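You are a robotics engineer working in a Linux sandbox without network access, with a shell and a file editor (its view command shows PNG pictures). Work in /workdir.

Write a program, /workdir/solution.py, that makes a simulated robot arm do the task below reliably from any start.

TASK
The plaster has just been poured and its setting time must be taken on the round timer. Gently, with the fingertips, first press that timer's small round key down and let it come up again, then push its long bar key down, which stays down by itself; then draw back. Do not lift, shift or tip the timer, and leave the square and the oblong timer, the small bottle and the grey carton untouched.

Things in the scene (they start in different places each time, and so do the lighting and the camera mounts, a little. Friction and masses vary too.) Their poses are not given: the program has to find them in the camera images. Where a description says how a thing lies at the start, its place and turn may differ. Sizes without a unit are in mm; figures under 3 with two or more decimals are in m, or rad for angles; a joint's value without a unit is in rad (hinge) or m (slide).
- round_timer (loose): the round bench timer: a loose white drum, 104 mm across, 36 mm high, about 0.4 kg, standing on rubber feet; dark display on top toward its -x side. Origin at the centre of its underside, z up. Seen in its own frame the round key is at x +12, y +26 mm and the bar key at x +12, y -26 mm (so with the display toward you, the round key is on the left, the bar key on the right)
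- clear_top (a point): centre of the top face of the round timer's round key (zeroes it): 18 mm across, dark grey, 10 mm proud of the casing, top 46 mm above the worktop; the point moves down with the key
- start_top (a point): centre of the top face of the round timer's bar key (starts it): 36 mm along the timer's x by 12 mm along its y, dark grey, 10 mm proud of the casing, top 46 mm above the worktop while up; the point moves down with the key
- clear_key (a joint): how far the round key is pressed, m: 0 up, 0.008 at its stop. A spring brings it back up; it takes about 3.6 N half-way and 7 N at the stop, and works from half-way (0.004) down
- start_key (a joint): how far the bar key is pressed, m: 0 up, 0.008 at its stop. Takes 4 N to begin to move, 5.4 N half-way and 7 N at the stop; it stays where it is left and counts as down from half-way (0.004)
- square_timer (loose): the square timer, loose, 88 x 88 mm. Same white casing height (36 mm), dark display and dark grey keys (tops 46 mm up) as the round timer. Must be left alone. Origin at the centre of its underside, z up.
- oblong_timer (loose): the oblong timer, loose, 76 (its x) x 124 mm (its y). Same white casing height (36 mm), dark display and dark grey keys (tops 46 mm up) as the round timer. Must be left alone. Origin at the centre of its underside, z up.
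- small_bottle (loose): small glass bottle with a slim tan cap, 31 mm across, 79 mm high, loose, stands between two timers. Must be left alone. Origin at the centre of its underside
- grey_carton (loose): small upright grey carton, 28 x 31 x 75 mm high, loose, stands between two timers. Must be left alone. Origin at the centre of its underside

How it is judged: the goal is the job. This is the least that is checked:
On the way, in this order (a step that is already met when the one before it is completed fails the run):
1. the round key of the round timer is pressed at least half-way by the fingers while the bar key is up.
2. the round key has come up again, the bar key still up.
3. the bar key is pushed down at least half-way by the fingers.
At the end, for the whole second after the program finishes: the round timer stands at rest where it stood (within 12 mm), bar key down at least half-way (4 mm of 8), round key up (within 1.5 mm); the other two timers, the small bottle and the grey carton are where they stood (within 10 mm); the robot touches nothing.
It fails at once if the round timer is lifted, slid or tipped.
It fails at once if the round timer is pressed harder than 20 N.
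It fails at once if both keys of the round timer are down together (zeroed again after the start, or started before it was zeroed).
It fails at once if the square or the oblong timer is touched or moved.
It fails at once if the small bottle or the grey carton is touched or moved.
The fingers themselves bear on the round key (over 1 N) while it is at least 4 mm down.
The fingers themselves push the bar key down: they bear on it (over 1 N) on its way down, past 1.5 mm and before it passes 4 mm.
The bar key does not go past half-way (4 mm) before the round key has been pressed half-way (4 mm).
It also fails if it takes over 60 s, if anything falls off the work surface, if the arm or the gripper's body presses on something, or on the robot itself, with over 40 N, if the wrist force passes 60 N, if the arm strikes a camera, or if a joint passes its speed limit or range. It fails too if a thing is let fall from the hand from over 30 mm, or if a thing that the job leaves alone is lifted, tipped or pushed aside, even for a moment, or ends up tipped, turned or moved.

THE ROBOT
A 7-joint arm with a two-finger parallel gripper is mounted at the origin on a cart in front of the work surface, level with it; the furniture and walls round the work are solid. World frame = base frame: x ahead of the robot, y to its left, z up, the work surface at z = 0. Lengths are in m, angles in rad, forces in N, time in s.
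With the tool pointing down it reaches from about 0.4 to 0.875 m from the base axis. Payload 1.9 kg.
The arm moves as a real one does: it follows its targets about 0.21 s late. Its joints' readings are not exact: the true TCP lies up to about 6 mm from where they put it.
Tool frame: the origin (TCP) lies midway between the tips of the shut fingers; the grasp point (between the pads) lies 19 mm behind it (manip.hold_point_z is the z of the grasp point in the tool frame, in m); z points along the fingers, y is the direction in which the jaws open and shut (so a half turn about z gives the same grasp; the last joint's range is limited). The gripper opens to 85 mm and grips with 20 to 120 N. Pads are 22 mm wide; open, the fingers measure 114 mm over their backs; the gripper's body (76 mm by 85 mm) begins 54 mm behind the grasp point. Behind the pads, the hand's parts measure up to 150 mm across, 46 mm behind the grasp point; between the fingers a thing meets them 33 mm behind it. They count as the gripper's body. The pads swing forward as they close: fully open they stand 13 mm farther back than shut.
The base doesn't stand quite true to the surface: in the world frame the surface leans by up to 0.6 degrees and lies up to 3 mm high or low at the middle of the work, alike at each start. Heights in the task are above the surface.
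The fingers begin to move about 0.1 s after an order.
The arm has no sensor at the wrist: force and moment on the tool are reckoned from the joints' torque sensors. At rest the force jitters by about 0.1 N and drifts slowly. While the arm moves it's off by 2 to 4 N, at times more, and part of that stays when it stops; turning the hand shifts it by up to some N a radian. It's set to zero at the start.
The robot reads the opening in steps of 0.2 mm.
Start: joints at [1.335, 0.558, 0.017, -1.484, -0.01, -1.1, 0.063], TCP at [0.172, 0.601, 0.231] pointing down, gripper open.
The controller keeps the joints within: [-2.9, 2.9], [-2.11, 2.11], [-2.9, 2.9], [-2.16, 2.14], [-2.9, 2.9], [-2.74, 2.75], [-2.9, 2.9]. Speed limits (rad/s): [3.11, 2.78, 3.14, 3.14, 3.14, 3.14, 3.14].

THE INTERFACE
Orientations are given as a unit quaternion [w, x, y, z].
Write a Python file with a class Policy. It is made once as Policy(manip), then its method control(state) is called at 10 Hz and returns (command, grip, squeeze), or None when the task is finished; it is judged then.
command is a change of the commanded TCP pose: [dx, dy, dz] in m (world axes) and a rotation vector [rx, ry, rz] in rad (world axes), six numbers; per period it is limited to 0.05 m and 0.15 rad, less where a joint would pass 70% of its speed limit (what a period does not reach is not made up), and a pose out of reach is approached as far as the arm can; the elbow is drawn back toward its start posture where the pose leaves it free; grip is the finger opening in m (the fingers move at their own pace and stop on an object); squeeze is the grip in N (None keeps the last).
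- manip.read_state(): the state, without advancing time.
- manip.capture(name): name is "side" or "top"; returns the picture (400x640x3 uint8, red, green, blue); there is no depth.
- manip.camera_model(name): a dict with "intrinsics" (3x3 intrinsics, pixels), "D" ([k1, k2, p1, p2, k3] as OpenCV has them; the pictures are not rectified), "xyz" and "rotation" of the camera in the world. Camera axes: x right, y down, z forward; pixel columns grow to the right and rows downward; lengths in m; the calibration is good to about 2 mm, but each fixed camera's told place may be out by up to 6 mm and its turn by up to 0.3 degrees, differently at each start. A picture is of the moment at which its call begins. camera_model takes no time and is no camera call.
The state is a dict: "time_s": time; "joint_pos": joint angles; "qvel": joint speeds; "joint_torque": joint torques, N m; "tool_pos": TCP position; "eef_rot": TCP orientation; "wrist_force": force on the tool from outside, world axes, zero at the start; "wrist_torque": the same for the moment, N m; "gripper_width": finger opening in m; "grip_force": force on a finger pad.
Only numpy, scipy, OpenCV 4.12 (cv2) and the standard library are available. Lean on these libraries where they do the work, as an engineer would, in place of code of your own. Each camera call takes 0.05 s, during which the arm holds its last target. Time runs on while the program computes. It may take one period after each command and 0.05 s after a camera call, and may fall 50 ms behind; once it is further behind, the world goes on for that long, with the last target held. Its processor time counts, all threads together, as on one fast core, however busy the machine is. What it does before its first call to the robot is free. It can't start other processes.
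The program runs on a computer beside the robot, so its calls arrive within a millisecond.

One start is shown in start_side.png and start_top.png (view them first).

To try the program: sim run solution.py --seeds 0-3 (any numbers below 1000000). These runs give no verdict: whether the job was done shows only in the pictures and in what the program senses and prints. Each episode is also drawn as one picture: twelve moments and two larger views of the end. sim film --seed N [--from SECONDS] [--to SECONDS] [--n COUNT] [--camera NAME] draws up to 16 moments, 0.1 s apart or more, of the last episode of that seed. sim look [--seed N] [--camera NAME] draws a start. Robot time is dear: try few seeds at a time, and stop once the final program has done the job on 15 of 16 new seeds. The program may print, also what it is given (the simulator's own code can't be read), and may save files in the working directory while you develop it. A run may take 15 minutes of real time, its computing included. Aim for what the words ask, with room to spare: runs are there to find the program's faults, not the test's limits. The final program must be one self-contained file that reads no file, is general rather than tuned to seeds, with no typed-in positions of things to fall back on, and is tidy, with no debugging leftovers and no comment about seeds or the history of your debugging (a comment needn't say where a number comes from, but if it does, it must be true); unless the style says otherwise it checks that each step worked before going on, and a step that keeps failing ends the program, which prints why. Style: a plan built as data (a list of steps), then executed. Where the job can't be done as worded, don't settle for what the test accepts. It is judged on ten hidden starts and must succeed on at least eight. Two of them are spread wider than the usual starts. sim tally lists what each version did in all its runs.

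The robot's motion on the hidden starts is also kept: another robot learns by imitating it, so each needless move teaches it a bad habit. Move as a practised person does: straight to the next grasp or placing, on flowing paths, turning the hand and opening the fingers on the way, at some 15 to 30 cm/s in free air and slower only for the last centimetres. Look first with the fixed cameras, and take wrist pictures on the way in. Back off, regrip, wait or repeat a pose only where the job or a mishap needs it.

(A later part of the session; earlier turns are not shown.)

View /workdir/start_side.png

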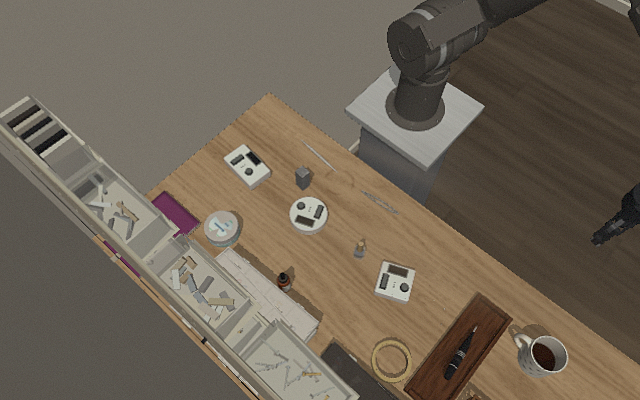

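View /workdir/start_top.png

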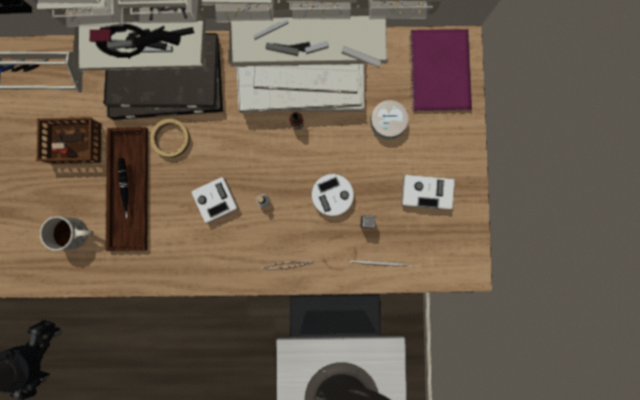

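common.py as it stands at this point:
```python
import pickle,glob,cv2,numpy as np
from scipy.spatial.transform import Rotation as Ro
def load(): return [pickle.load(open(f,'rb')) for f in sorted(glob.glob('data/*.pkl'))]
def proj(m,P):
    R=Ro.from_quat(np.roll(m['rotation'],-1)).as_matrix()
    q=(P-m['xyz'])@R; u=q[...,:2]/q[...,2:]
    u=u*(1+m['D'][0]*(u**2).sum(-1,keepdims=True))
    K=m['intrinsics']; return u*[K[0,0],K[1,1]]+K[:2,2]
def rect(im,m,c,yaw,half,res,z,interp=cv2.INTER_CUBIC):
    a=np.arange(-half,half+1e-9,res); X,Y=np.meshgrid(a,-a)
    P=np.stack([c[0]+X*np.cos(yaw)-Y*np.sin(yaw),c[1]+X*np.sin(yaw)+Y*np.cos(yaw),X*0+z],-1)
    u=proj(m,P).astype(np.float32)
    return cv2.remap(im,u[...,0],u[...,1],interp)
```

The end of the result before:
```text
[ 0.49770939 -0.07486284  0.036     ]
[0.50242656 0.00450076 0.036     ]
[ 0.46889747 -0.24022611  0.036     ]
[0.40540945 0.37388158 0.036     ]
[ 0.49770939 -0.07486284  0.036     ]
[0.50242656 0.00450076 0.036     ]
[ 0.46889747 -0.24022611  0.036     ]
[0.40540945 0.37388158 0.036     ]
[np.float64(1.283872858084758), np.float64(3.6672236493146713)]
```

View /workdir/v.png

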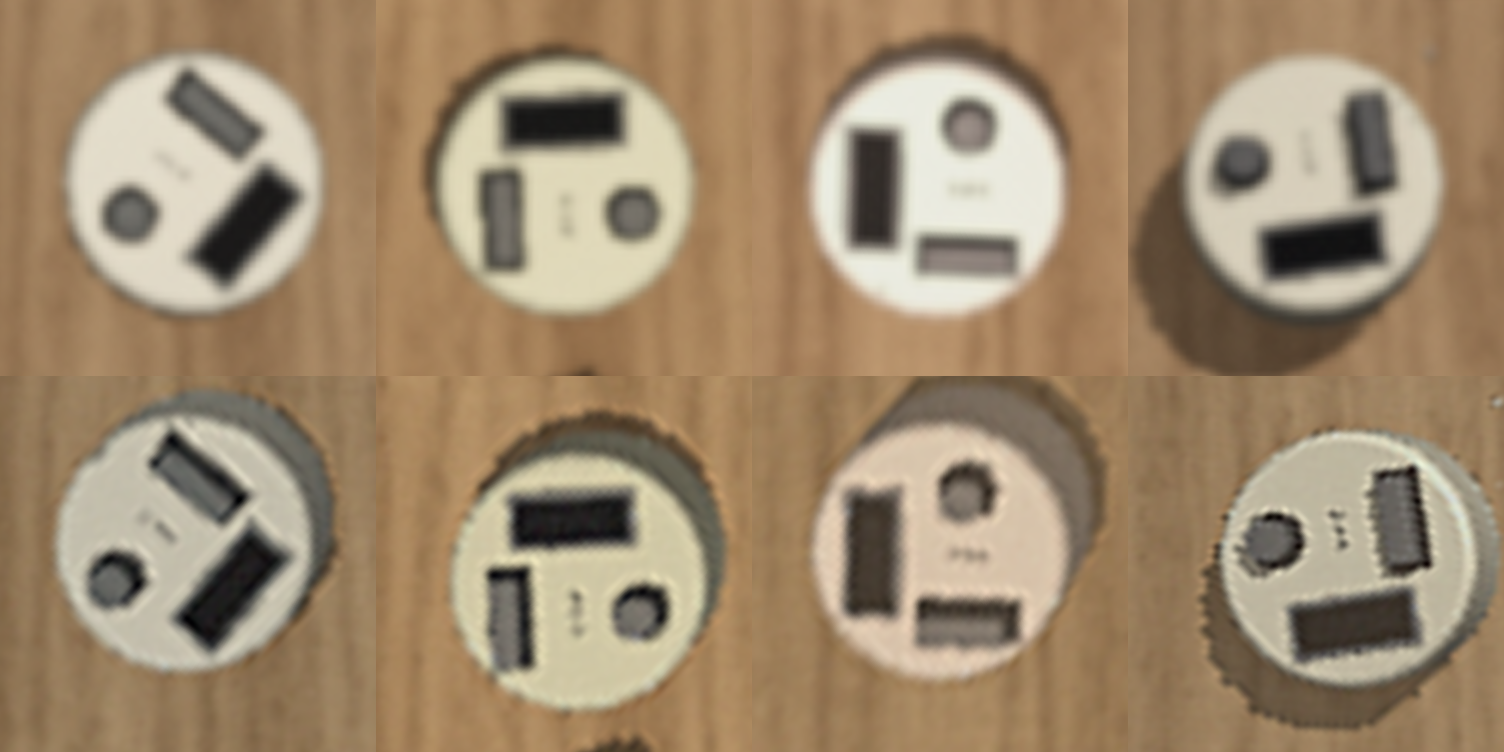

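```bash
cd /workdir; cat > vis.py <<'E'
import cv2
import numpy as np
from scipy.optimize import least_squares
from scipy.spatial.transform import Rotation

TIMER_RADIUS = 0.052
CASING_TOP = 0.036
KEY_TOP = 0.046
ROUND_KEY = np.array([0.012, 0.026])
BAR_KEY = np.array([0.012, -0.026])
DISPLAY = np.array([-0.025, 0.0])
SEARCH_X, SEARCH_Y = (0.25, 0.85), (-0.50, 0.60)

def rotation(quat):
    return Rotation.from_quat(np.roll(quat, -1))

def turn(yaw):
    c, s = np.cos(yaw), np.sin(yaw)
    return np.array([[c, -s], [s, c]])

def grid(xs, ys):
    return np.stack(np.meshgrid(xs, ys, indexing="ij"), -1)

class View:
    def __init__(self, picture, model):
        self.blue = picture[..., 2].astype(np.float32)
        self.model = model
        self.xyz = np.asarray(model["xyz"])
        self.axes = rotation(model["rotation"]).as_matrix()
    def project(self, points):
        local = (points - self.xyz) @ self.axes
        u = local[..., :2] / local[..., 2:]
        x, y = u[..., 0], u[..., 1]
        k1, k2, p1, p2, k3 = self.model["D"]
        r2 = x * x + y * y
        radial = 1 + r2 * (k1 + r2 * (k2 + r2 * k3))
        K = self.model["intrinsics"]
        return np.stack([K[0,0]*(x*radial+2*p1*x*y+p2*(r2+2*x*x))+K[0,2], K[1,1]*(y*radial+p1*(r2+2*y*y)+2*p2*x*y)+K[1,2]],-1)
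    def sample(self, xy, z):
        pts = np.concatenate([xy, np.full(xy.shape[:-1]+(1,), z)], -1)
        return cv2.remap(self.blue, self.project(pts).astype(np.float32), None, cv2.INTER_LINEAR, borderMode=cv2.BORDER_REPLICATE)

def box(p, half):
    return np.max(np.abs(p) - half, -1)
def disc(p, r):
    return np.linalg.norm(p, axis=-1) - r
def cover(d, soft=0.0015):
    return 0.5 - 0.5*np.tanh(d / soft)

def face(p, lean=np.zeros(2)):
    casing = cover(disc(p, TIMER_RADIUS))
    display = cover(box(p - DISPLAY, [0.010, 0.024]))
    keys = np.maximum(
        np.maximum(cover(disc(p-ROUND_KEY, .011)), cover(disc(p-ROUND_KEY-lean, .009))),
        np.maximum(cover(box(p-BAR_KEY, [.020,.008])), cover(box(p-BAR_KEY-lean, [.018,.006]))))
    return casing, display, keys

def candidates(view, res=0.003):
    xs, ys = np.arange(*SEARCH_X, res), np.arange(*SEARCH_Y, res)
    plan = view.sample(grid(xs, ys), CASING_TOP)
    n = int(0.062/res); a = np.arange(-n, n+1)*res; g = grid(a,a)
    yaws = np.radians(np.arange(0,360,10))
    S=[]
    for yaw in yaws:
        c,d,k = face(g @ turn(yaw))
        S.append(cv2.matchTemplate(plan, (0.55*c-0.85*d-0.65*k).astype(np.float32), cv2.TM_CCOEFF_NORMED))
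    S=np.array(S); best=S.max(0); out=[]
    for _ in range(3):
        i,j=np.unravel_index(best.argmax(),best.shape)
        out.append((best[i,j], np.array([xs[i+n],ys[j+n],yaws[S[:,i,j].argmax()]])))
        cv2.circle(best,(int(j),int(i)),n,-1,-1)
    return out

def refine(view, pose):
    a=np.arange(-0.06,0.0601,0.002); g=grid(a,a)
    inside=disc(g,0.060)<0
    seen=view.sample(g+pose[:2],CASING_TOP)[inside]; p=g[inside]
    lean=(pose[:2]-view.xyz[:2])*(KEY_TOP-CASING_TOP)/(view.xyz[2]-KEY_TOP)
    def res(q):
        R=turn(q[2]); A=np.column_stack([*face((p-q[:2])@R,lean@R),np.ones(len(p))])
        return (A@np.linalg.lstsq(A,seen,rcond=None)[0]-seen)/seen.std()
    f=least_squares(res,[0,0,pose[2]],x_scale=[.001,.001,.03],max_nfev=10,xtol=1e-4,ftol=1e-4)
    return np.sqrt(1-np.mean(f.fun**2)), f.x+[*pose[:2],0]
E
cat > t1.py <<'E'
from common import *; import vis,time
np.set_printoptions(precision=3,suppress=True,linewidth=200)
for i,d in enumerate(load()):
    o=[];s=''
    t=time.process_time()
    for c in('top','side'):
        v=vis.View(d[c][0],d[c+'_m']); C=vis.candidates(v); Rr=[vis.refine(v,p) for _,p in C]
        s+=str(np.array([x[0] for x in C]))+str(np.array([x[0] for x in Rr]))+'  '
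        o.append(max(Rr,key=lambda x:x[0])[1])
    print(i,s,o[0],((o[1]-o[0])*[1000,1000,57.3]).round(1),round(time.process_time()-t,2))
E
python3 t1.py
```

```text
0 [0.951 0.771 0.586][0.961 0.761 0.628]  [0.945 0.771 0.581][0.95  0.791 0.664]   [ 0.501 -0.073  2.449] [-5.1  5.8 -0.5] 0.28
1 [0.906 0.738 0.583][0.944 0.746 0.664]  [0.914 0.775 0.59 ][0.952 0.79  0.715]   [0.503 0.005 4.761] [ 4.1 -8.3  0.9] 0.28
2 [0.904 0.768 0.6  ][0.939 0.75  0.707]  [0.869 0.769 0.577][0.915 0.77  0.69 ]   [0.49  0.344 3.246] [ 4.7  4.3 -0. ] 0.25
3 [0.899 0.781 0.576][0.948 0.755 0.588]  [0.913 0.755 0.551][0.946 0.755 0.596]   [0.465 0.113 3.607] [ 1.9  4.1 -0.5] 0.25
4 [0.911 0.789 0.567][0.955 0.788 0.675]  [0.875 0.752 0.569][0.923 0.749 0.666]   [0.502 0.312 0.269] [ 4.4 -2.5  0.6] 0.25
5 [0.93  0.798 0.591][0.958 0.777 0.644]  [0.921 0.724 0.569][0.952 0.717 0.636]   [ 0.465 -0.204  4.044] [ 2.2 -0.7  0.4] 0.24
6 [0.918 0.767 0.53 ][0.947 0.757 0.587]  [0.907 0.749 0.57 ][0.951 0.754 0.679]   [ 0.529 -0.215  4.972] [1.5 9.3 0.5] 0.26
7 [0.959 0.8   0.584][0.964 0.788 0.663]  [0.937 0.763 0.559][0.946 0.759 0.64 ]   [ 0.55  -0.116  0.541] [-2.3  1.5 -0.2] 0.24
8 [0.908 0.769 0.555][0.942 0.766 0.606]  [0.895 0.772 0.551][0.917 0.753 0.617]   [0.473 0.302 1.185] [-1.1 -5.8 -0.9] 0.24
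9 [0.924 0.733 0.567][0.944 0.731 0.599]  [0.931 0.739 0.586][0.938 0.743 0.656]   [ 0.521 -0.203  3.151] [-3.7  5.7  0.1] 0.26
10 [0.929 0.785 0.611][0.96  0.774 0.672]  [0.93  0.757 0.603][0.94  0.741 0.634]   [ 0.468 -0.241 -0.017] [0.2 5.4 1. ] 0.28
11 [0.919 0.723 0.581][0.932 0.739 0.649]  [0.861 0.648 0.542][0.87  0.696 0.678]   [0.404 0.376 1.737] [14.  -0.2 -0.7] 0.29
12 [0.938 0.776 0.604][0.958 0.776 0.687]  [0.914 0.745 0.587][0.941 0.769 0.675]   [ 0.499 -0.123  0.585] [-0.  -4.4  0.5] 0.28
13 [0.91  0.77  0.584][0.96  0.746 0.622]  [0.917 0.766 0.58 ][0.955 0.769 0.623]   [ 0.46  -0.165  2.521] [-9.9 -3.1 -0.6] 0.25
14 [0.94  0.779 0.584][0.957 0.757 0.643]  [0.905 0.792 0.556][0.936 0.756 0.57 ]   [0.451 0.153 4.921] [ 7.8 -8.3  0.9] 0.26
15 [0.928 0.703 0.59 ][0.955 0.72  0.656]  [0.88  0.743 0.574][0.921 0.75  0.643]   [0.61  0.291 6.009] [-1.6  0.2  0.3] 0.27
```

```bash
cd /workdir; cp vis.py exp.py; cat >> exp.py <<'E'

import pickle
class Policy:
    def __init__(s,m):
        s.m=m; o=[]
        for c in('top','side'):
            v=View(m.capture(c),m.camera_model(c)); o.append(refine(v,candidates(v)[0][1])[1])
        s.pose=np.mean(o,0); s.pose[2]=o[0][2]; print(o)
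        s.st=m.read_state(); s.cmd=s.st['tool_pos'].copy(); s.R=rotation(s.st['eef_rot']); s.log=[]; s.pics=[]; s.tag=''
        s.g=s.run()
    def go(s,p,R=None):
        d=p-s.cmd; s.cmd=p.copy(); r=np.zeros(3)
        if R is not None: r=(R*s.R.inv()).as_rotvec(); s.R=R
        return np.r_[d,r],0.0,40
    def line(s,p,n):
        a=s.cmd.copy()
        for t in np.linspace(0,1,n+1)[1:]: yield s.go(a+(p-a)*(3*t*t-2*t**3))
    def snap(s):
        s.pics.append((s.st,{c:(s.m.capture(c),s.m.camera_model(c)) for c in('top','side')}))
    def run(s):
        k1=s.pose[:2]+turn(s.pose[2])@ROUND_KEY; k2=s.pose[:2]+turn(s.pose[2])@BAR_KEY
        y=s.R.as_matrix()[:,1]; dy=(s.pose[2]-np.arctan2(y[1],y[0])+np.pi/2)%np.pi-np.pi/2
        R0=s.R; a=s.cmd.copy(); r0,t0=np.hypot(*a[:2]),np.arctan2(a[1],a[0]); r1,t1=np.hypot(*k1),np.arctan2(k1[1],k1[0])
        s.tag='fly'
        for t in np.linspace(0,1,36)[1:]:
            u=3*t*t-2*t**3; r=r0+(r1-r0)*u; th=t0+(t1-t0)*u
            yield s.go(np.array([r*np.cos(th),r*np.sin(th),a[2]+(0.13-a[2])*u]),Rotation.from_rotvec([0,0,dy*u])*R0)
        yield from s.line(np.r_[k1,.066],8)
        for k in (k1,k2):
            s.tag='over'
            yield from s.line(np.r_[k,.066],6)
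            for _ in range(3): yield s.go(s.cmd)
            s.snap()
            s.tag='down'; F=[]
            while s.cmd[2]>0.028:
                F.append(s.st['wrist_force'][2])
                if len(F)>8 and F[-1]-np.median(F[5:9])>7.5: break
                yield s.go(s.cmd-[0,0,.0007])
            s.tag='hold'
            for _ in range(4): yield s.go(s.cmd)
            s.snap()
            s.tag='up'
            while s.cmd[2]<0.062: yield s.go(s.cmd+[0,0,.002])
        yield from s.line(s.cmd+[0,0,.1],8)
    def control(s,st):
        s.st=st; s.log.append((s.tag,s.cmd.copy(),st))
        r=next(s.g,None)
        if r is None: pickle.dump((s.log,s.pics,s.pose),open('/workdir/exp_%d.pkl'%(s.pose[1]*1000),'wb'))
        return r
E
sim run exp.py --seeds 0; cat > show.py <<'E'
import pickle,sys,numpy as np
np.set_printoptions(precision=2,suppress=True,linewidth=200)
log=pickle.load(open(sys.argv[1],'rb'))[0]
for tag,c,s in log: print('%.2f'%s['time_s'],tag,'%.1f %.1f'%(c[2]*1e3,s['tool_pos'][2]*1e3),(s['tool_pos']-c)*1e3,s['wrist_force'],s['wrist_torque'],s['gripper_width'])
print(log[50][2]['joint_pos'])
E
python3 show.py exp_-*.pkl
```

```text
seed 0: ran (21.35 s, 0.15 s of it while the program computed)
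  peaks (forces smoothed over 0.04 s; joint_speed as a share of its limit): {'wrist_N': 33.53, 'joint_speed': 0.18}
  printed:
    [array([ 0.50099991, -0.07339373,  2.44875551]), array([ 0.49590547, -0.06752257,  2.44184375])]
seed 0 drawn, picture: /workdir/pics/film_17_0.png
1 run
0.25  231.3 231.3 [0. 0. 0.] [-0.29 -0.37 -0.11] [-0.06  0.03  0.02] 0.08547
0.35 fly 231.0 231.3 [-2.02  0.94  0.24] [-0.26 -0.35 -0.07] [-0.07  0.03  0.03] 0.08547
0.45 fly 230.3 231.3 [-7.88  3.74  0.96] [-0.28 -0.45 -0.09] [-0.08  0.04  0.03] 0.07326
0.55 fly 229.2 231.3 [-15.47   7.86   2.11] [-1.22 -0.23 -0.32] [-0.06  0.15  0.03] 0.059052
0.65 fly 227.6 231.9 [-21.74  13.77   4.27] [-1.3   0.37  0.18] [0.02 0.14 0.02] 0.043956
0.75 fly 225.7 231.0 [-25.88  17.12   5.3 ] [-1.06  1.41 -0.7 ] [ 0.21  0.09 -0.03] 0.028194
0.85 fly 223.4 228.5 [-30.41  19.45   5.14] [-0.47  0.68  0.48] [ 0.14  0.07 -0.02] 0.01221
0.95 fly 220.7 226.0 [-34.54  22.86   5.29] [-0.94  0.14 -0.26] [0.02 0.12 0.02] 0.000222
1.05 fly 217.8 223.5 [-38.06  26.84   5.63] [-0.69  1.02 -0.68] [ 0.13  0.08 -0.02] 0.0
1.15 fly 214.6 220.8 [-40.72  31.27   6.18] [-0.47  0.57 -0.82] [0.06 0.04 0.  ] 0.0
1.25 fly 211.2 217.9 [-42.57  35.96   6.74] [-0.57 -0.08  0.31] [-0.03  0.09  0.02] 0.0
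1.35 fly 207.6 214.8 [-43.49  40.64   7.24] [-0.9   0.19 -0.36] [-0.02  0.13  0.02] 0.0
1.45 fly 203.7 211.4 [-43.48  45.2    7.67] [ 0.03  0.73 -0.46] [ 0.1  -0.03 -0.03] 0.0
1.55 fly 199.7 207.8 [-42.57  49.56   8.05] [-0.51  0.98 -0.63] [ 0.12  0.06 -0.02] 0.0
1.65 fly 195.6 204.0 [-40.81  53.59   8.37] [ 1.82  1.65 -1.46] [ 0.19 -0.36 -0.1 ] 0.0
1.75 fly 191.4 200.1 [-38.31  57.2    8.63] [ 0.72  1.59 -1.77] [ 0.18 -0.16 -0.06] 0.0
1.85 fly 187.1 196.0 [-35.15  60.29   8.84] [ 0.84  0.38 -0.52] [ 0.03 -0.12 -0.03] 0.0
1.95 fly 182.8 191.8 [-31.44  62.77   8.98] [ 1.38  1.85 -1.  ] [ 0.26 -0.21 -0.1 ] 0.0
2.05 fly 178.5 187.5 [-27.32  64.58   9.07] [ 1.61  0.7  -0.87] [ 0.08 -0.25 -0.07] 0.0
2.15 fly 174.1 183.2 [-22.91  65.68   9.1 ] [ 0.74  1.54 -1.11] [ 0.21 -0.15 -0.07] 0.0
2.25 fly 169.9 178.9 [-18.36  66.02   9.07] [0.49 0.45 0.01] [ 0.07 -0.06 -0.02] 0.0
2.35 fly 165.7 174.6 [-13.81  65.63   8.99] [ 1.94 -0.42 -1.98] [-0.14 -0.37 -0.05] 0.0
2.45 fly 161.5 170.4 [-9.39 64.49  8.85] [ 1.56  0.88 -0.27] [ 0.13 -0.24 -0.07] 0.0
2.55 fly 157.6 166.2 [-5.21 62.66  8.65] [ 2.21  0.15 -0.32] [ 0.04 -0.37 -0.07] 0.0
2.65 fly 153.7 162.1 [-1.4  60.18  8.39] [ 2.42 -0.01 -0.88] [-0.02 -0.4  -0.08] 0.0
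2.75 fly 150.1 158.2 [ 1.96 57.1   8.08] [ 1.82 -0.2  -0.39] [-0.05 -0.29 -0.05] 0.0
2.85 fly 146.6 154.3 [ 4.79 53.51  7.7 ] [ 2.08 -1.   -0.55] [-0.16 -0.35 -0.05] 0.0
2.95 fly 143.5 150.7 [ 7.04 49.46  7.27] [3.04 0.31 0.58] [ 0.1  -0.47 -0.13] 0.0
3.05 fly 140.5 147.3 [ 8.66 45.04  6.79] [ 4.3   0.01 -1.22] [-0.   -0.77 -0.16] 0.0
3.15 fly 137.9 144.2 [ 9.65 40.31  6.24] [ 2.54 -1.16 -1.23] [-0.22 -0.44 -0.07] 0.0
3.25 fly 135.6 141.3 [10.   35.31  5.64] [ 2.9  -0.63  0.41] [-0.06 -0.47 -0.1 ] 0.0
3.35 fly 133.7 138.6 [ 9.73 30.09  4.98] [ 2.2 -0.9 -0.3] [-0.11 -0.39 -0.08] 0.0
3.45 fly 132.1 136.4 [ 8.88 24.7   4.25] [ 1.67 -0.37  0.18] [-0.01 -0.28 -0.07] 0.0
3.55 fly 131.0 134.3 [ 7.44 19.39  3.37] [ 1.82  0.48 -0.83] [ 0.1  -0.33 -0.09] 0.0
3.65 fly 130.2 132.6 [ 5.57 14.03  2.4 ] [ 2.63 -0.68 -1.6 ] [-0.14 -0.5  -0.1 ] 0.0
3.75 fly 130.0 131.4 [3.41 8.37 1.44] [ 2.54 -0.08 -1.9 ] [-0.05 -0.48 -0.12] 0.0
3.85 fly 127.2 130.6 [1.69 3.87 3.39] [ 2.61 -1.18 -0.44] [-0.19 -0.46 -0.08] 0.0
3.95 fly 120.0 129.9 [1.16 1.31 9.92] [ 2.24 -0.5  -0.39] [-0.1  -0.4  -0.09] 0.0
4.05 fly 109.8 128.0 [ 1.44 -0.55 18.23] [2.22 0.38 0.4 ] [ 0.07 -0.38 -0.09] 0.0
4.15 fly 98.0 121.0 [ 0.91 -2.39 23.01] [ 2.86 -0.38  0.87] [ 0.02 -0.49 -0.13] 0.0
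4.25 fly 86.2 109.8 [ 0.41 -1.85 23.56] [ 4.1  -1.36  0.76] [-0.18 -0.69 -0.13] 0.0
4.35 fly 76.0 97.6 [ 0.15 -0.7  21.57] [ 2.15 -1.64 -1.84] [-0.33 -0.4  -0.05] 0.0
4.45 fly 68.8 86.3 [-0.1  -0.29 17.54] [ 2.97 -1.27 -0.87] [-0.26 -0.51 -0.08] 0.0
4.55 fly 66.0 77.0 [-0.3  -0.11 11.04] [ 2.83 -1.2   0.34] [-0.19 -0.45 -0.08] 0.0
4.65 over 66.0 70.9 [-0.41  0.01  4.88] [ 1.99 -1.41 -0.17] [-0.24 -0.32 -0.05] 0.0
4.75 over 66.0 68.0 [-0.24  0.07  2.01] [ 2.19 -1.22  0.07] [-0.19 -0.37 -0.06] 0.0
4.85 over 66.0 67.1 [0.11 0.1  1.13] [ 2.15 -1.26  0.09] [-0.2  -0.36 -0.05] 0.0
4.95 over 66.0 66.9 [0.31 0.16 0.85] [ 2.06 -1.01 -0.12] [-0.17 -0.34 -0.06] 0.0
5.05 over 66.0 66.6 [0.33 0.21 0.6 ] [ 1.99 -1.13  0.03] [-0.19 -0.35 -0.06] 0.0
5.15 over 66.0 66.4 [0.26 0.25 0.37] [ 1.85 -1.29  0.04] [-0.21 -0.32 -0.04] 0.0
5.25 over 66.0 66.2 [0.21 0.28 0.21] [ 1.79 -1.53  0.19] [-0.24 -0.31 -0.03] 0.0
5.35 over 66.0 66.1 [0.17 0.3  0.13] [ 1.92 -1.28  0.19] [-0.21 -0.31 -0.04] 0.0
5.45 over 66.0 66.1 [0.15 0.32 0.09] [ 1.91 -1.4   0.2 ] [-0.22 -0.32 -0.04] 0.0
5.65 down 65.3 66.0 [0.16 0.36 0.74] [ 1.85 -1.41  0.19] [-0.23 -0.31 -0.04] 0.0
5.75 down 64.6 65.9 [0.26 0.35 1.32] [ 2.12 -1.47  0.28] [-0.24 -0.35 -0.05] 0.0
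5.85 down 63.9 65.2 [0.17 0.34 1.34] [ 2.12 -1.02 -0.06] [-0.17 -0.36 -0.05] 0.0
5.95 down 63.2 64.5 [0.08 0.33 1.27] [ 2.49 -1.46 -0.11] [-0.25 -0.43 -0.06] 0.0
6.05 down 62.5 63.8 [0.08 0.3  1.3 ] [ 2.26 -1.1   0.01] [-0.18 -0.39 -0.07] 0.0
6.15 down 61.8 63.2 [0.1  0.27 1.36] [ 2.54 -0.82 -0.32] [-0.13 -0.43 -0.08] 0.0
6.25 down 61.1 62.5 [0.12 0.25 1.41] [ 2.64 -1.05 -0.43] [-0.19 -0.48 -0.09] 0.0
6.35 down 60.4 61.8 [0.13 0.22 1.43] [ 2.88 -0.69 -0.29] [-0.12 -0.5  -0.1 ] 0.0
6.45 down 59.7 61.1 [0.12 0.19 1.43] [ 2.85 -0.78 -0.14] [-0.14 -0.5  -0.1 ] 0.0
6.55 down 59.0 60.4 [0.13 0.17 1.44] [ 2.68 -0.92 -0.05] [-0.14 -0.46 -0.09] 0.0
6.65 down 58.3 59.7 [0.13 0.14 1.45] [ 2.74 -0.73  0.05] [-0.11 -0.47 -0.08] 0.0
6.75 down 57.6 59.1 [0.13 0.11 1.45] [ 2.68 -0.32 -0.01] [-0.05 -0.45 -0.1 ] 0.0
6.85 down 56.9 58.4 [0.13 0.08 1.46] [ 2.45 -0.27 -0.36] [-0.04 -0.42 -0.09] 0.0
6.95 down 56.2 57.7 [0.14 0.05 1.46] [ 2.19 -0.21  0.09] [-0.02 -0.38 -0.08] 0.0
7.05 down 55.5 57.0 [0.13 0.02 1.47] [ 2.11 -0.45 -0.21] [-0.07 -0.36 -0.07] 0.0
7.15 down 54.8 56.3 [ 0.14 -0.01  1.47] [ 1.97 -0.21  0.18] [-0.03 -0.33 -0.07] 0.0
7.25 down 54.1 55.6 [0.14 0.12 1.45] [ 2.5  -0.17 -0.52] [-0.04 -0.44 -0.1 ] 0.0
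7.35 down 53.4 54.8 [0.13 0.25 1.43] [ 2.65 -0.59 -0.27] [-0.11 -0.45 -0.08] 0.0
7.45 down 52.7 54.1 [0.13 0.22 1.44] [ 2.89 -1.01 -0.54] [-0.19 -0.5  -0.08] 0.0
7.55 down 52.0 53.4 [0.13 0.18 1.44] [ 3.23 -0.46 -0.26] [-0.09 -0.56 -0.11] 0.0
7.65 down 51.3 52.7 [0.14 0.15 1.45] [ 3.53 -0.42 -0.38] [-0.08 -0.61 -0.14] 0.0
7.75 down 50.6 52.1 [0.13 0.12 1.45] [ 3.66 -0.16 -0.68] [-0.04 -0.65 -0.14] 0.0
7.85 down 49.9 51.4 [0.14 0.1  1.45] [ 3.94 -0.52 -0.32] [-0.06 -0.67 -0.15] 0.0
7.95 down 49.2 50.6 [0.12 0.35 1.42] [ 3.78 -0.26 -0.43] [-0.05 -0.65 -0.14] 0.0
8.05 down 48.5 49.9 [0.13 0.31 1.42] [ 3.97 -0.1  -0.18] [-0.03 -0.68 -0.16] 0.0
8.15 down 47.8 49.2 [0.13 0.27 1.43] [ 3.88 -0.11 -0.06] [-0.02 -0.67 -0.16] 0.0
8.25 down 47.1 48.5 [0.13 0.24 1.43] [ 3.51 -0.55  0.22] [-0.08 -0.6  -0.13] 0.0
8.35 down 46.4 47.8 [0.13 0.21 1.44] [ 3.34 -0.75  0.63] [-0.09 -0.56 -0.12] 0.0
8.45 down 45.7 47.1 [0.13 0.17 1.44] [ 3.16 -0.53  0.71] [-0.06 -0.52 -0.11] 0.0
8.55 down 45.0 46.4 [0.14 0.14 1.45] [ 3.3  -0.41  0.57] [-0.03 -0.55 -0.12] 0.0
8.65 down 44.3 45.8 [0.13 0.1  1.45] [ 3.17 -0.79  0.51] [-0.09 -0.52 -0.11] 0.0
8.75 down 43.6 45.0 [0.13 0.31 1.42] [ 3.33 -0.44  0.27] [-0.08 -0.56 -0.11] 0.0
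8.85 down 42.9 44.3 [0.12 0.33 1.43] [ 3.14 -0.31  0.97] [-0.02 -0.51 -0.11] 0.0
8.95 down 42.2 43.7 [0.12 0.33 1.45] [ 2.68 -0.39  1.62] [-0.04 -0.44 -0.1 ] 0.0
9.05 down 41.5 43.0 [0.12 0.31 1.47] [ 2.31 -0.5   1.97] [-0.04 -0.37 -0.07] 0.0
9.15 down 40.8 42.3 [0.12 0.3  1.48] [ 2.26 -0.04  2.66] [ 0.04 -0.36 -0.08] 0.0
9.25 down 40.1 41.6 [0.12 0.29 1.48] [2.04 0.16 3.6 ] [ 0.08 -0.3  -0.08] 0.0
9.35 down 39.4 40.9 [0.12 0.28 1.49] [2.44 0.7  4.11] [ 0.2  -0.36 -0.1 ] 0.0
9.45 down 38.7 40.2 [0.12 0.29 1.49] [1.8  0.24 4.5 ] [ 0.1  -0.26 -0.08] 0.0
9.55 down 38.0 39.5 [0.11 0.25 1.5 ] [2.42 1.2  4.74] [ 0.28 -0.37 -0.08] 0.0
9.65 down 37.3 38.8 [0.12 0.26 1.52] [1.77 0.25 5.5 ] [ 0.11 -0.25 -0.07] 0.0
9.75 down 36.6 38.1 [0.12 0.27 1.48] [ 1.78 -0.69  5.91] [-0.06 -0.26 -0.06] 0.0
9.85 down 35.9 37.4 [0.12 0.27 1.49] [ 1.92 -0.51  6.95] [-0.03 -0.26 -0.07] 0.0
9.95 down 35.2 36.7 [0.12 0.26 1.52] [ 1.59 -0.57  7.83] [-0.02 -0.2  -0.06] 0.0
10.05 hold 35.2 36.2 [0.12 0.23 1.  ] [ 0.35  0.38 14.99] [ 0.15  0.04 -0.04] 0.0
10.15 hold 35.2 36.0 [0.13 0.22 0.8 ] [-0.09  1.01 18.54] [ 0.28  0.15 -0.07] 0.0
10.25 hold 35.2 35.9 [0.14 0.21 0.74] [-0.61  1.03 19.46] [ 0.26  0.24 -0.06] 0.0
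10.35 hold 35.2 35.9 [0.14 0.21 0.72] [-0.75  1.02 19.87] [ 0.27  0.27 -0.07] 0.0
10.55 up 37.2 35.9 [ 0.15  0.21 -1.3 ] [-0.84  1.16 20.15] [ 0.29  0.29 -0.06] 0.0
10.65 up 39.2 35.9 [ 0.15  0.21 -3.3 ] [-0.84  1.15 20.16] [ 0.28  0.28 -0.06] 0.0
10.75 up 41.2 35.9 [ 0.15  0.21 -5.3 ] [-0.92  1.17 20.16] [ 0.28  0.29 -0.07] 0.0
10.85 up 43.2 36.2 [ 0.04  0.27 -7.04] [ 2.93 -0.32 15.65] [ 0.02 -0.45 -0.05] 0.0
10.95 up 45.2 37.3 [-0.02  0.39 -7.87] [ 5.41 -3.77  6.09] [-0.69 -0.97 -0.05] 0.0
11.05 up 47.2 39.0 [-0.19  0.63 -8.25] [ 6.24 -5.06  4.18] [-0.98 -1.13 -0.07] -0.0
11.15 up 49.2 40.8 [-1.18  1.17 -8.41] [ 5.16 -3.16  1.99] [-0.63 -0.97 -0.05] -0.0
11.25 up 51.2 43.4 [-2.37  1.81 -7.79] [ 3.04 -2.6  -0.47] [-0.54 -0.59 -0.02] 0.0
11.35 up 53.2 46.4 [-3.21  1.39 -6.83] [ 1.45 -1.24 -2.07] [-0.28 -0.31 -0.04] 0.0
11.45 up 55.2 49.1 [-3.79  0.87 -6.06] [ 2.23 -1.32 -1.99] [-0.29 -0.44 -0.06] 0.0
11.55 up 57.2 51.8 [-3.26  0.64 -5.4 ] [ 2.25 -0.67 -1.88] [-0.17 -0.42 -0.07] 0.0
11.65 up 59.2 54.5 [-1.47  0.64 -4.7 ] [ 2.17 -0.76 -1.01] [-0.17 -0.38 -0.06] 0.0
11.75 up 61.2 56.8 [-0.78  0.61 -4.37] [ 2.7  -1.22 -1.3 ] [-0.24 -0.48 -0.08] 0.0
11.85 up 63.2 59.0 [-0.42  0.53 -4.18] [ 3.05 -1.18 -1.76] [-0.27 -0.57 -0.1 ] 0.0
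11.95 over 63.4 61.1 [-2.52 -2.42 -2.31] [ 3.9  -1.03 -1.73] [-0.22 -0.71 -0.14] 0.0
12.05 over 63.9 62.6 [-7.31 -8.64 -1.3 ] [ 2.81 -1.8  -1.99] [-0.36 -0.56 -0.09] 0.0
12.15 over 64.6 64.2 [-11.47 -14.34  -0.38] [ 3.21 -2.04 -1.33] [-0.37 -0.59 -0.09] 0.0
12.25 over 65.3 66.6 [-12.73 -17.06   1.33] [ 1.6  -0.84 -0.28] [-0.16 -0.27 -0.05] 0.0
12.35 over 65.8 67.3 [-11.72 -15.93   1.54] [ 1.54 -0.48  0.62] [-0.07 -0.22 -0.04] 0.0
12.45 over 66.0 66.7 [ -8.15 -10.83   0.66] [ 2.22 -1.01 -0.76] [-0.23 -0.39 -0.05] 0.0
12.55 over 66.0 66.1 [-3.94 -5.22  0.07] [ 3.36 -0.93 -0.27] [-0.21 -0.56 -0.1 ] 0.0
12.65 over 66.0 66.0 [-1.78 -2.68  0.03] [ 3.09 -0.87 -0.56] [-0.19 -0.52 -0.1 ] 0.0
12.75 over 66.0 66.3 [-0.88 -2.11  0.31] [ 2.83 -0.81 -0.43] [-0.15 -0.49 -0.09] 0.0
12.95 down 65.3 66.6 [-0.39 -2.35  1.3 ] [ 3.19 -1.   -0.6 ] [-0.19 -0.57 -0.1 ] 0.0
13.05 down 64.6 66.4 [-0.19 -1.41  1.81] [ 3.58 -1.18 -0.27] [-0.21 -0.62 -0.12] 0.0
13.15 down 63.9 65.6 [-0.18 -0.12  1.73] [ 3.64 -1.07 -0.18] [-0.17 -0.61 -0.12] 0.0
13.25 down 63.2 64.8 [-0.31  0.66  1.64] [ 3.11 -1.45 -0.29] [-0.26 -0.54 -0.09] 0.0
13.35 down 62.5 64.2 [-0.06  1.23  1.72] [ 2.59 -1.71  0.17] [-0.28 -0.42 -0.06] 0.0
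13.45 down 61.8 63.7 [0.91 1.65 1.87] [ 1.69 -1.04  0.22] [-0.18 -0.28 -0.04] 0.0
13.55 down 61.1 63.1 [1.59 2.07 2.01] [ 1.62 -0.81  0.1 ] [-0.12 -0.27 -0.04] 0.0
13.65 down 60.4 62.5 [2.15 2.11 2.13] [ 1.76 -1.49 -0.19] [-0.28 -0.3  -0.03] 0.0
13.75 down 59.7 62.0 [2.56 1.41 2.25] [ 2.51 -1.2  -0.18] [-0.21 -0.44 -0.07] 0.0
13.85 down 59.0 61.4 [2.94 0.8  2.37] [ 2.3  -0.85  0.3 ] [-0.12 -0.39 -0.06] 0.0
13.95 down 58.3 60.7 [3.21 0.44 2.44] [ 2.2  -0.49  0.6 ] [-0.06 -0.31 -0.06] 0.0
14.05 down 57.6 59.5 [1.58 0.29 1.92] [ 2.42 -0.05  0.14] [-0.01 -0.43 -0.11] 0.0
14.15 down 56.9 58.6 [0.89 0.21 1.69] [ 2.49 -0.09  0.13] [-0.01 -0.43 -0.11] 0.0
14.25 down 56.2 57.8 [0.61 0.2  1.59] [ 2.46 -0.27  0.52] [-0.02 -0.4  -0.09] 0.0
14.35 down 55.5 57.0 [0.42 0.2  1.53] [ 2.46 -0.45  0.28] [-0.05 -0.41 -0.08] 0.0
14.45 down 54.8 56.3 [0.31 0.21 1.49] [ 2.43 -0.89  0.44] [-0.12 -0.4  -0.07] 0.0
14.55 down 54.1 55.6 [0.23 0.21 1.47] [ 2.2  -1.06  0.49] [-0.16 -0.36 -0.06] 0.0
14.65 down 53.4 54.9 [0.19 0.22 1.46] [ 2.46 -1.17  0.03] [-0.19 -0.42 -0.07] 0.0
14.75 down 52.7 54.1 [0.16 0.22 1.45] [ 2.35 -1.06 -0.  ] [-0.18 -0.42 -0.08] 0.0
14.85 down 52.0 53.4 [0.15 0.22 1.44] [ 2.55 -1.14  0.07] [-0.17 -0.44 -0.08] 0.0
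14.95 down 51.3 52.7 [0.14 0.22 1.44] [ 2.66 -1.11  0.02] [-0.18 -0.46 -0.08] 0.0
15.05 down 50.6 52.0 [0.14 0.22 1.44] [ 2.48 -1.28  0.34] [-0.19 -0.41 -0.07] 0.0
15.15 down 49.9 51.3 [0.13 0.22 1.44] [ 1.96 -1.32  0.34] [-0.21 -0.33 -0.05] 0.0
15.25 down 49.2 50.6 [0.13 0.22 1.44] [ 2.28 -1.43  0.62] [-0.22 -0.37 -0.05] 0.0
15.35 down 48.5 49.9 [0.13 0.22 1.43] [ 2.32 -1.63  0.36] [-0.25 -0.39 -0.04] 0.0
15.45 down 47.8 49.2 [0.13 0.22 1.43] [ 2.21 -1.54  0.2 ] [-0.25 -0.37 -0.05] 0.0
15.55 down 47.1 48.5 [0.13 0.22 1.44] [ 1.94 -2.    0.06] [-0.33 -0.33 -0.03] 0.0
15.65 down 46.4 47.8 [0.13 0.22 1.44] [ 2.8  -1.82 -0.05] [-0.3  -0.47 -0.06] 0.0
15.75 down 45.7 47.1 [0.13 0.22 1.44] [ 3.12 -1.49  0.09] [-0.24 -0.53 -0.09] 0.0
15.85 down 45.0 46.4 [0.13 0.22 1.44] [ 2.49 -1.38  0.04] [-0.23 -0.43 -0.06] 0.0
15.95 down 44.3 45.7 [0.13 0.22 1.43] [ 2.56 -0.77 -0.02] [-0.13 -0.43 -0.08] 0.0
16.05 down 43.6 45.0 [0.13 0.22 1.43] [ 2.51 -0.82  0.05] [-0.13 -0.43 -0.07] 0.0
16.15 down 42.9 44.4 [0.15 0.22 1.47] [ 2.09 -0.25  3.85] [-0.03 -0.32 -0.08] 0.0
16.25 down 42.2 43.8 [0.15 0.21 1.6 ] [ 1.72 -0.29  4.52] [-0.03 -0.24 -0.08] 0.0
16.35 down 41.5 43.1 [0.16 0.21 1.6 ] [ 1.04 -0.42  4.97] [-0.04 -0.13 -0.06] 0.0
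16.45 down 40.8 42.3 [0.15 0.21 1.55] [ 1.55 -0.28  4.79] [-0.04 -0.23 -0.09] 0.0
16.55 down 40.1 41.6 [0.15 0.21 1.5 ] [1.88 0.02 4.98] [ 0.  -0.3 -0.1] 0.0
16.65 down 39.4 40.9 [0.15 0.21 1.49] [1.64 0.19 5.06] [ 0.04 -0.24 -0.1 ] 0.0
16.75 down 38.7 40.2 [0.15 0.21 1.49] [1.37 0.27 5.17] [ 0.03 -0.21 -0.1 ] 0.0
16.85 down 38.0 39.5 [0.15 0.2  1.5 ] [1.55 0.2  5.44] [ 0.04 -0.24 -0.09] 0.0
16.95 down 37.3 38.8 [0.15 0.2  1.51] [ 1.77 -0.51  5.44] [-0.1  -0.27 -0.09] 0.0
17.05 down 36.6 38.1 [0.15 0.2  1.53] [ 1.8  -0.31  6.31] [-0.03 -0.26 -0.08] 0.0
17.15 down 35.9 37.4 [0.15 0.2  1.54] [ 1.57 -0.29  6.61] [-0.03 -0.23 -0.09] 0.0
17.25 down 35.2 36.8 [0.14 0.19 1.55] [ 1.37 -0.37  6.61] [-0.07 -0.21 -0.08] 0.0
17.35 down 34.5 36.2 [0.18 0.18 1.71] [ 0.68  0.76 18.09] [ 0.13 -0.03 -0.08] -0.0
17.45 hold 34.5 36.1 [0.24 0.18 1.57] [-1.3   1.29 25.56] [ 0.21  0.33 -0.08] -0.0
17.55 hold 34.5 36.0 [0.27 0.17 1.5 ] [-2.42  1.56 29.22] [ 0.24  0.57 -0.09] -0.0
17.65 hold 34.5 36.0 [0.29 0.17 1.48] [-3.2   1.64 30.59] [ 0.26  0.71 -0.08] -0.0
17.75 hold 34.5 36.0 [0.3  0.17 1.46] [-3.71  1.85 31.31] [ 0.29  0.81 -0.08] -0.0
17.95 up 36.5 35.9 [ 0.33  0.16 -0.55] [-4.31  2.17 32.26] [ 0.34  0.92 -0.08] -0.0
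18.05 up 38.5 35.9 [ 0.33  0.15 -2.55] [-4.24  2.91 32.2 ] [ 0.49  0.93 -0.08] -0.0
18.15 up 40.5 36.0 [ 0.34  0.11 -4.54] [-4.24  4.   32.04] [ 0.7   0.92 -0.1 ] -0.0
18.25 up 42.5 36.1 [ 0.22  0.1  -6.36] [-0.52  3.38 19.38] [ 0.62  0.17 -0.06] -0.0
18.35 up 44.5 36.8 [ 0.04 -0.06 -7.65] [ 2.89 -2.2  -0.94] [-0.39 -0.49 -0.05] 0.0
18.45 up 46.5 38.6 [-1.11  0.09 -7.9 ] [ 2.83 -2.27 -0.64] [-0.39 -0.52 -0.06] 0.0
18.55 up 48.5 41.8 [-1.33  0.27 -6.74] [ 3.04 -1.58 -0.35] [-0.29 -0.54 -0.08] 0.0
18.65 up 50.5 44.9 [-1.43  0.41 -5.62] [ 2.69 -1.14 -1.17] [-0.23 -0.48 -0.08] 0.0
18.75 up 52.5 47.3 [-1.76  0.52 -5.17] [ 2.14 -1.31 -1.72] [-0.29 -0.42 -0.05] 0.0
18.85 up 54.5 49.3 [-2.25  0.61 -5.16] [ 2.72 -1.37 -1.68] [-0.3  -0.52 -0.07] 0.0
18.95 up 56.5 51.2 [-2.78  0.68 -5.3 ] [ 3.61 -1.94 -1.83] [-0.4  -0.66 -0.1 ] 0.0
19.05 up 58.5 53.1 [-2.99  0.76 -5.35] [ 3.8  -2.1  -1.85] [-0.43 -0.71 -0.11] 0.0
19.15 up 60.5 55.8 [-1.36  0.19 -4.74] [ 3.51 -1.29 -1.5 ] [-0.28 -0.63 -0.11] 0.0
19.25 up 62.5 58.2 [-0.78 -0.46 -4.31] [ 3.05 -0.4  -1.38] [-0.11 -0.57 -0.12] 0.0
19.35 up 66.8 60.4 [-0.47 -0.11 -6.36] [ 2.2  -1.08 -2.32] [-0.27 -0.43 -0.06] 0.0
19.45 up 78.1 63.6 [ -0.49   0.21 -14.56] [ 2.87 -0.97 -2.23] [-0.25 -0.56 -0.08] 0.0
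19.55 up 94.1 70.1 [ -0.68   0.3  -24.09] [ 3.58 -0.04 -1.59] [-0.03 -0.64 -0.16] 0.0
19.65 up 112.5 81.5 [ -0.43   0.3  -31.  ] [ 2.86  0.15 -0.32] [ 0.03 -0.48 -0.13] 0.0
19.75 up 130.9 96.9 [  0.11   0.31 -33.95] [ 2.58 -0.59 -1.12] [-0.12 -0.49 -0.09] 0.0
19.85 up 146.9 114.1 [  0.49   0.35 -32.82] [ 2.35 -1.27 -1.54] [-0.25 -0.46 -0.06] 0.0
19.95 up 158.2 131.0 [  0.78   0.37 -27.22] [ 2.17 -1.14 -0.62] [-0.2  -0.39 -0.06] 0.0
20.05 up 162.5 145.6 [  1.01   0.36 -16.94] [ 2.69 -0.09 -0.34] [-0.03 -0.49 -0.12] 0.0
[-0.    0.61 -0.14 -1.99  0.15 -0.55 -1.12]
```

View /workdir/pics/film_17_0.png

```bash
cd /workdir; cat > v3.py <<'E'
from common import *; import sys
log,pics,pose=pickle.load(open(sys.argv[1],'rb'))
rows=[]
for c in('top','side'):
    r=[]
    for st,p in pics:
        im,m=p[c]; u=proj(m,st['tool_pos']); x,y=u.astype(int)
        cr=cv2.resize(im[y-45:y+45,x-45:x+45],None,fx=4,fy=4,interpolation=cv2.INTER_CUBIC)
        cv2.circle(cr,tuple(((u-[x-45,y-45]+.5)*4).astype(int).tolist()),2,(255,0,0),-1); r.append(cr)
    rows.append(np.hstack(r))
cv2.imwrite('v.png',np.vstack(rows)[...,::-1])
E
python3 v3.py exp_-*.pkl
```

View /workdir/v.png

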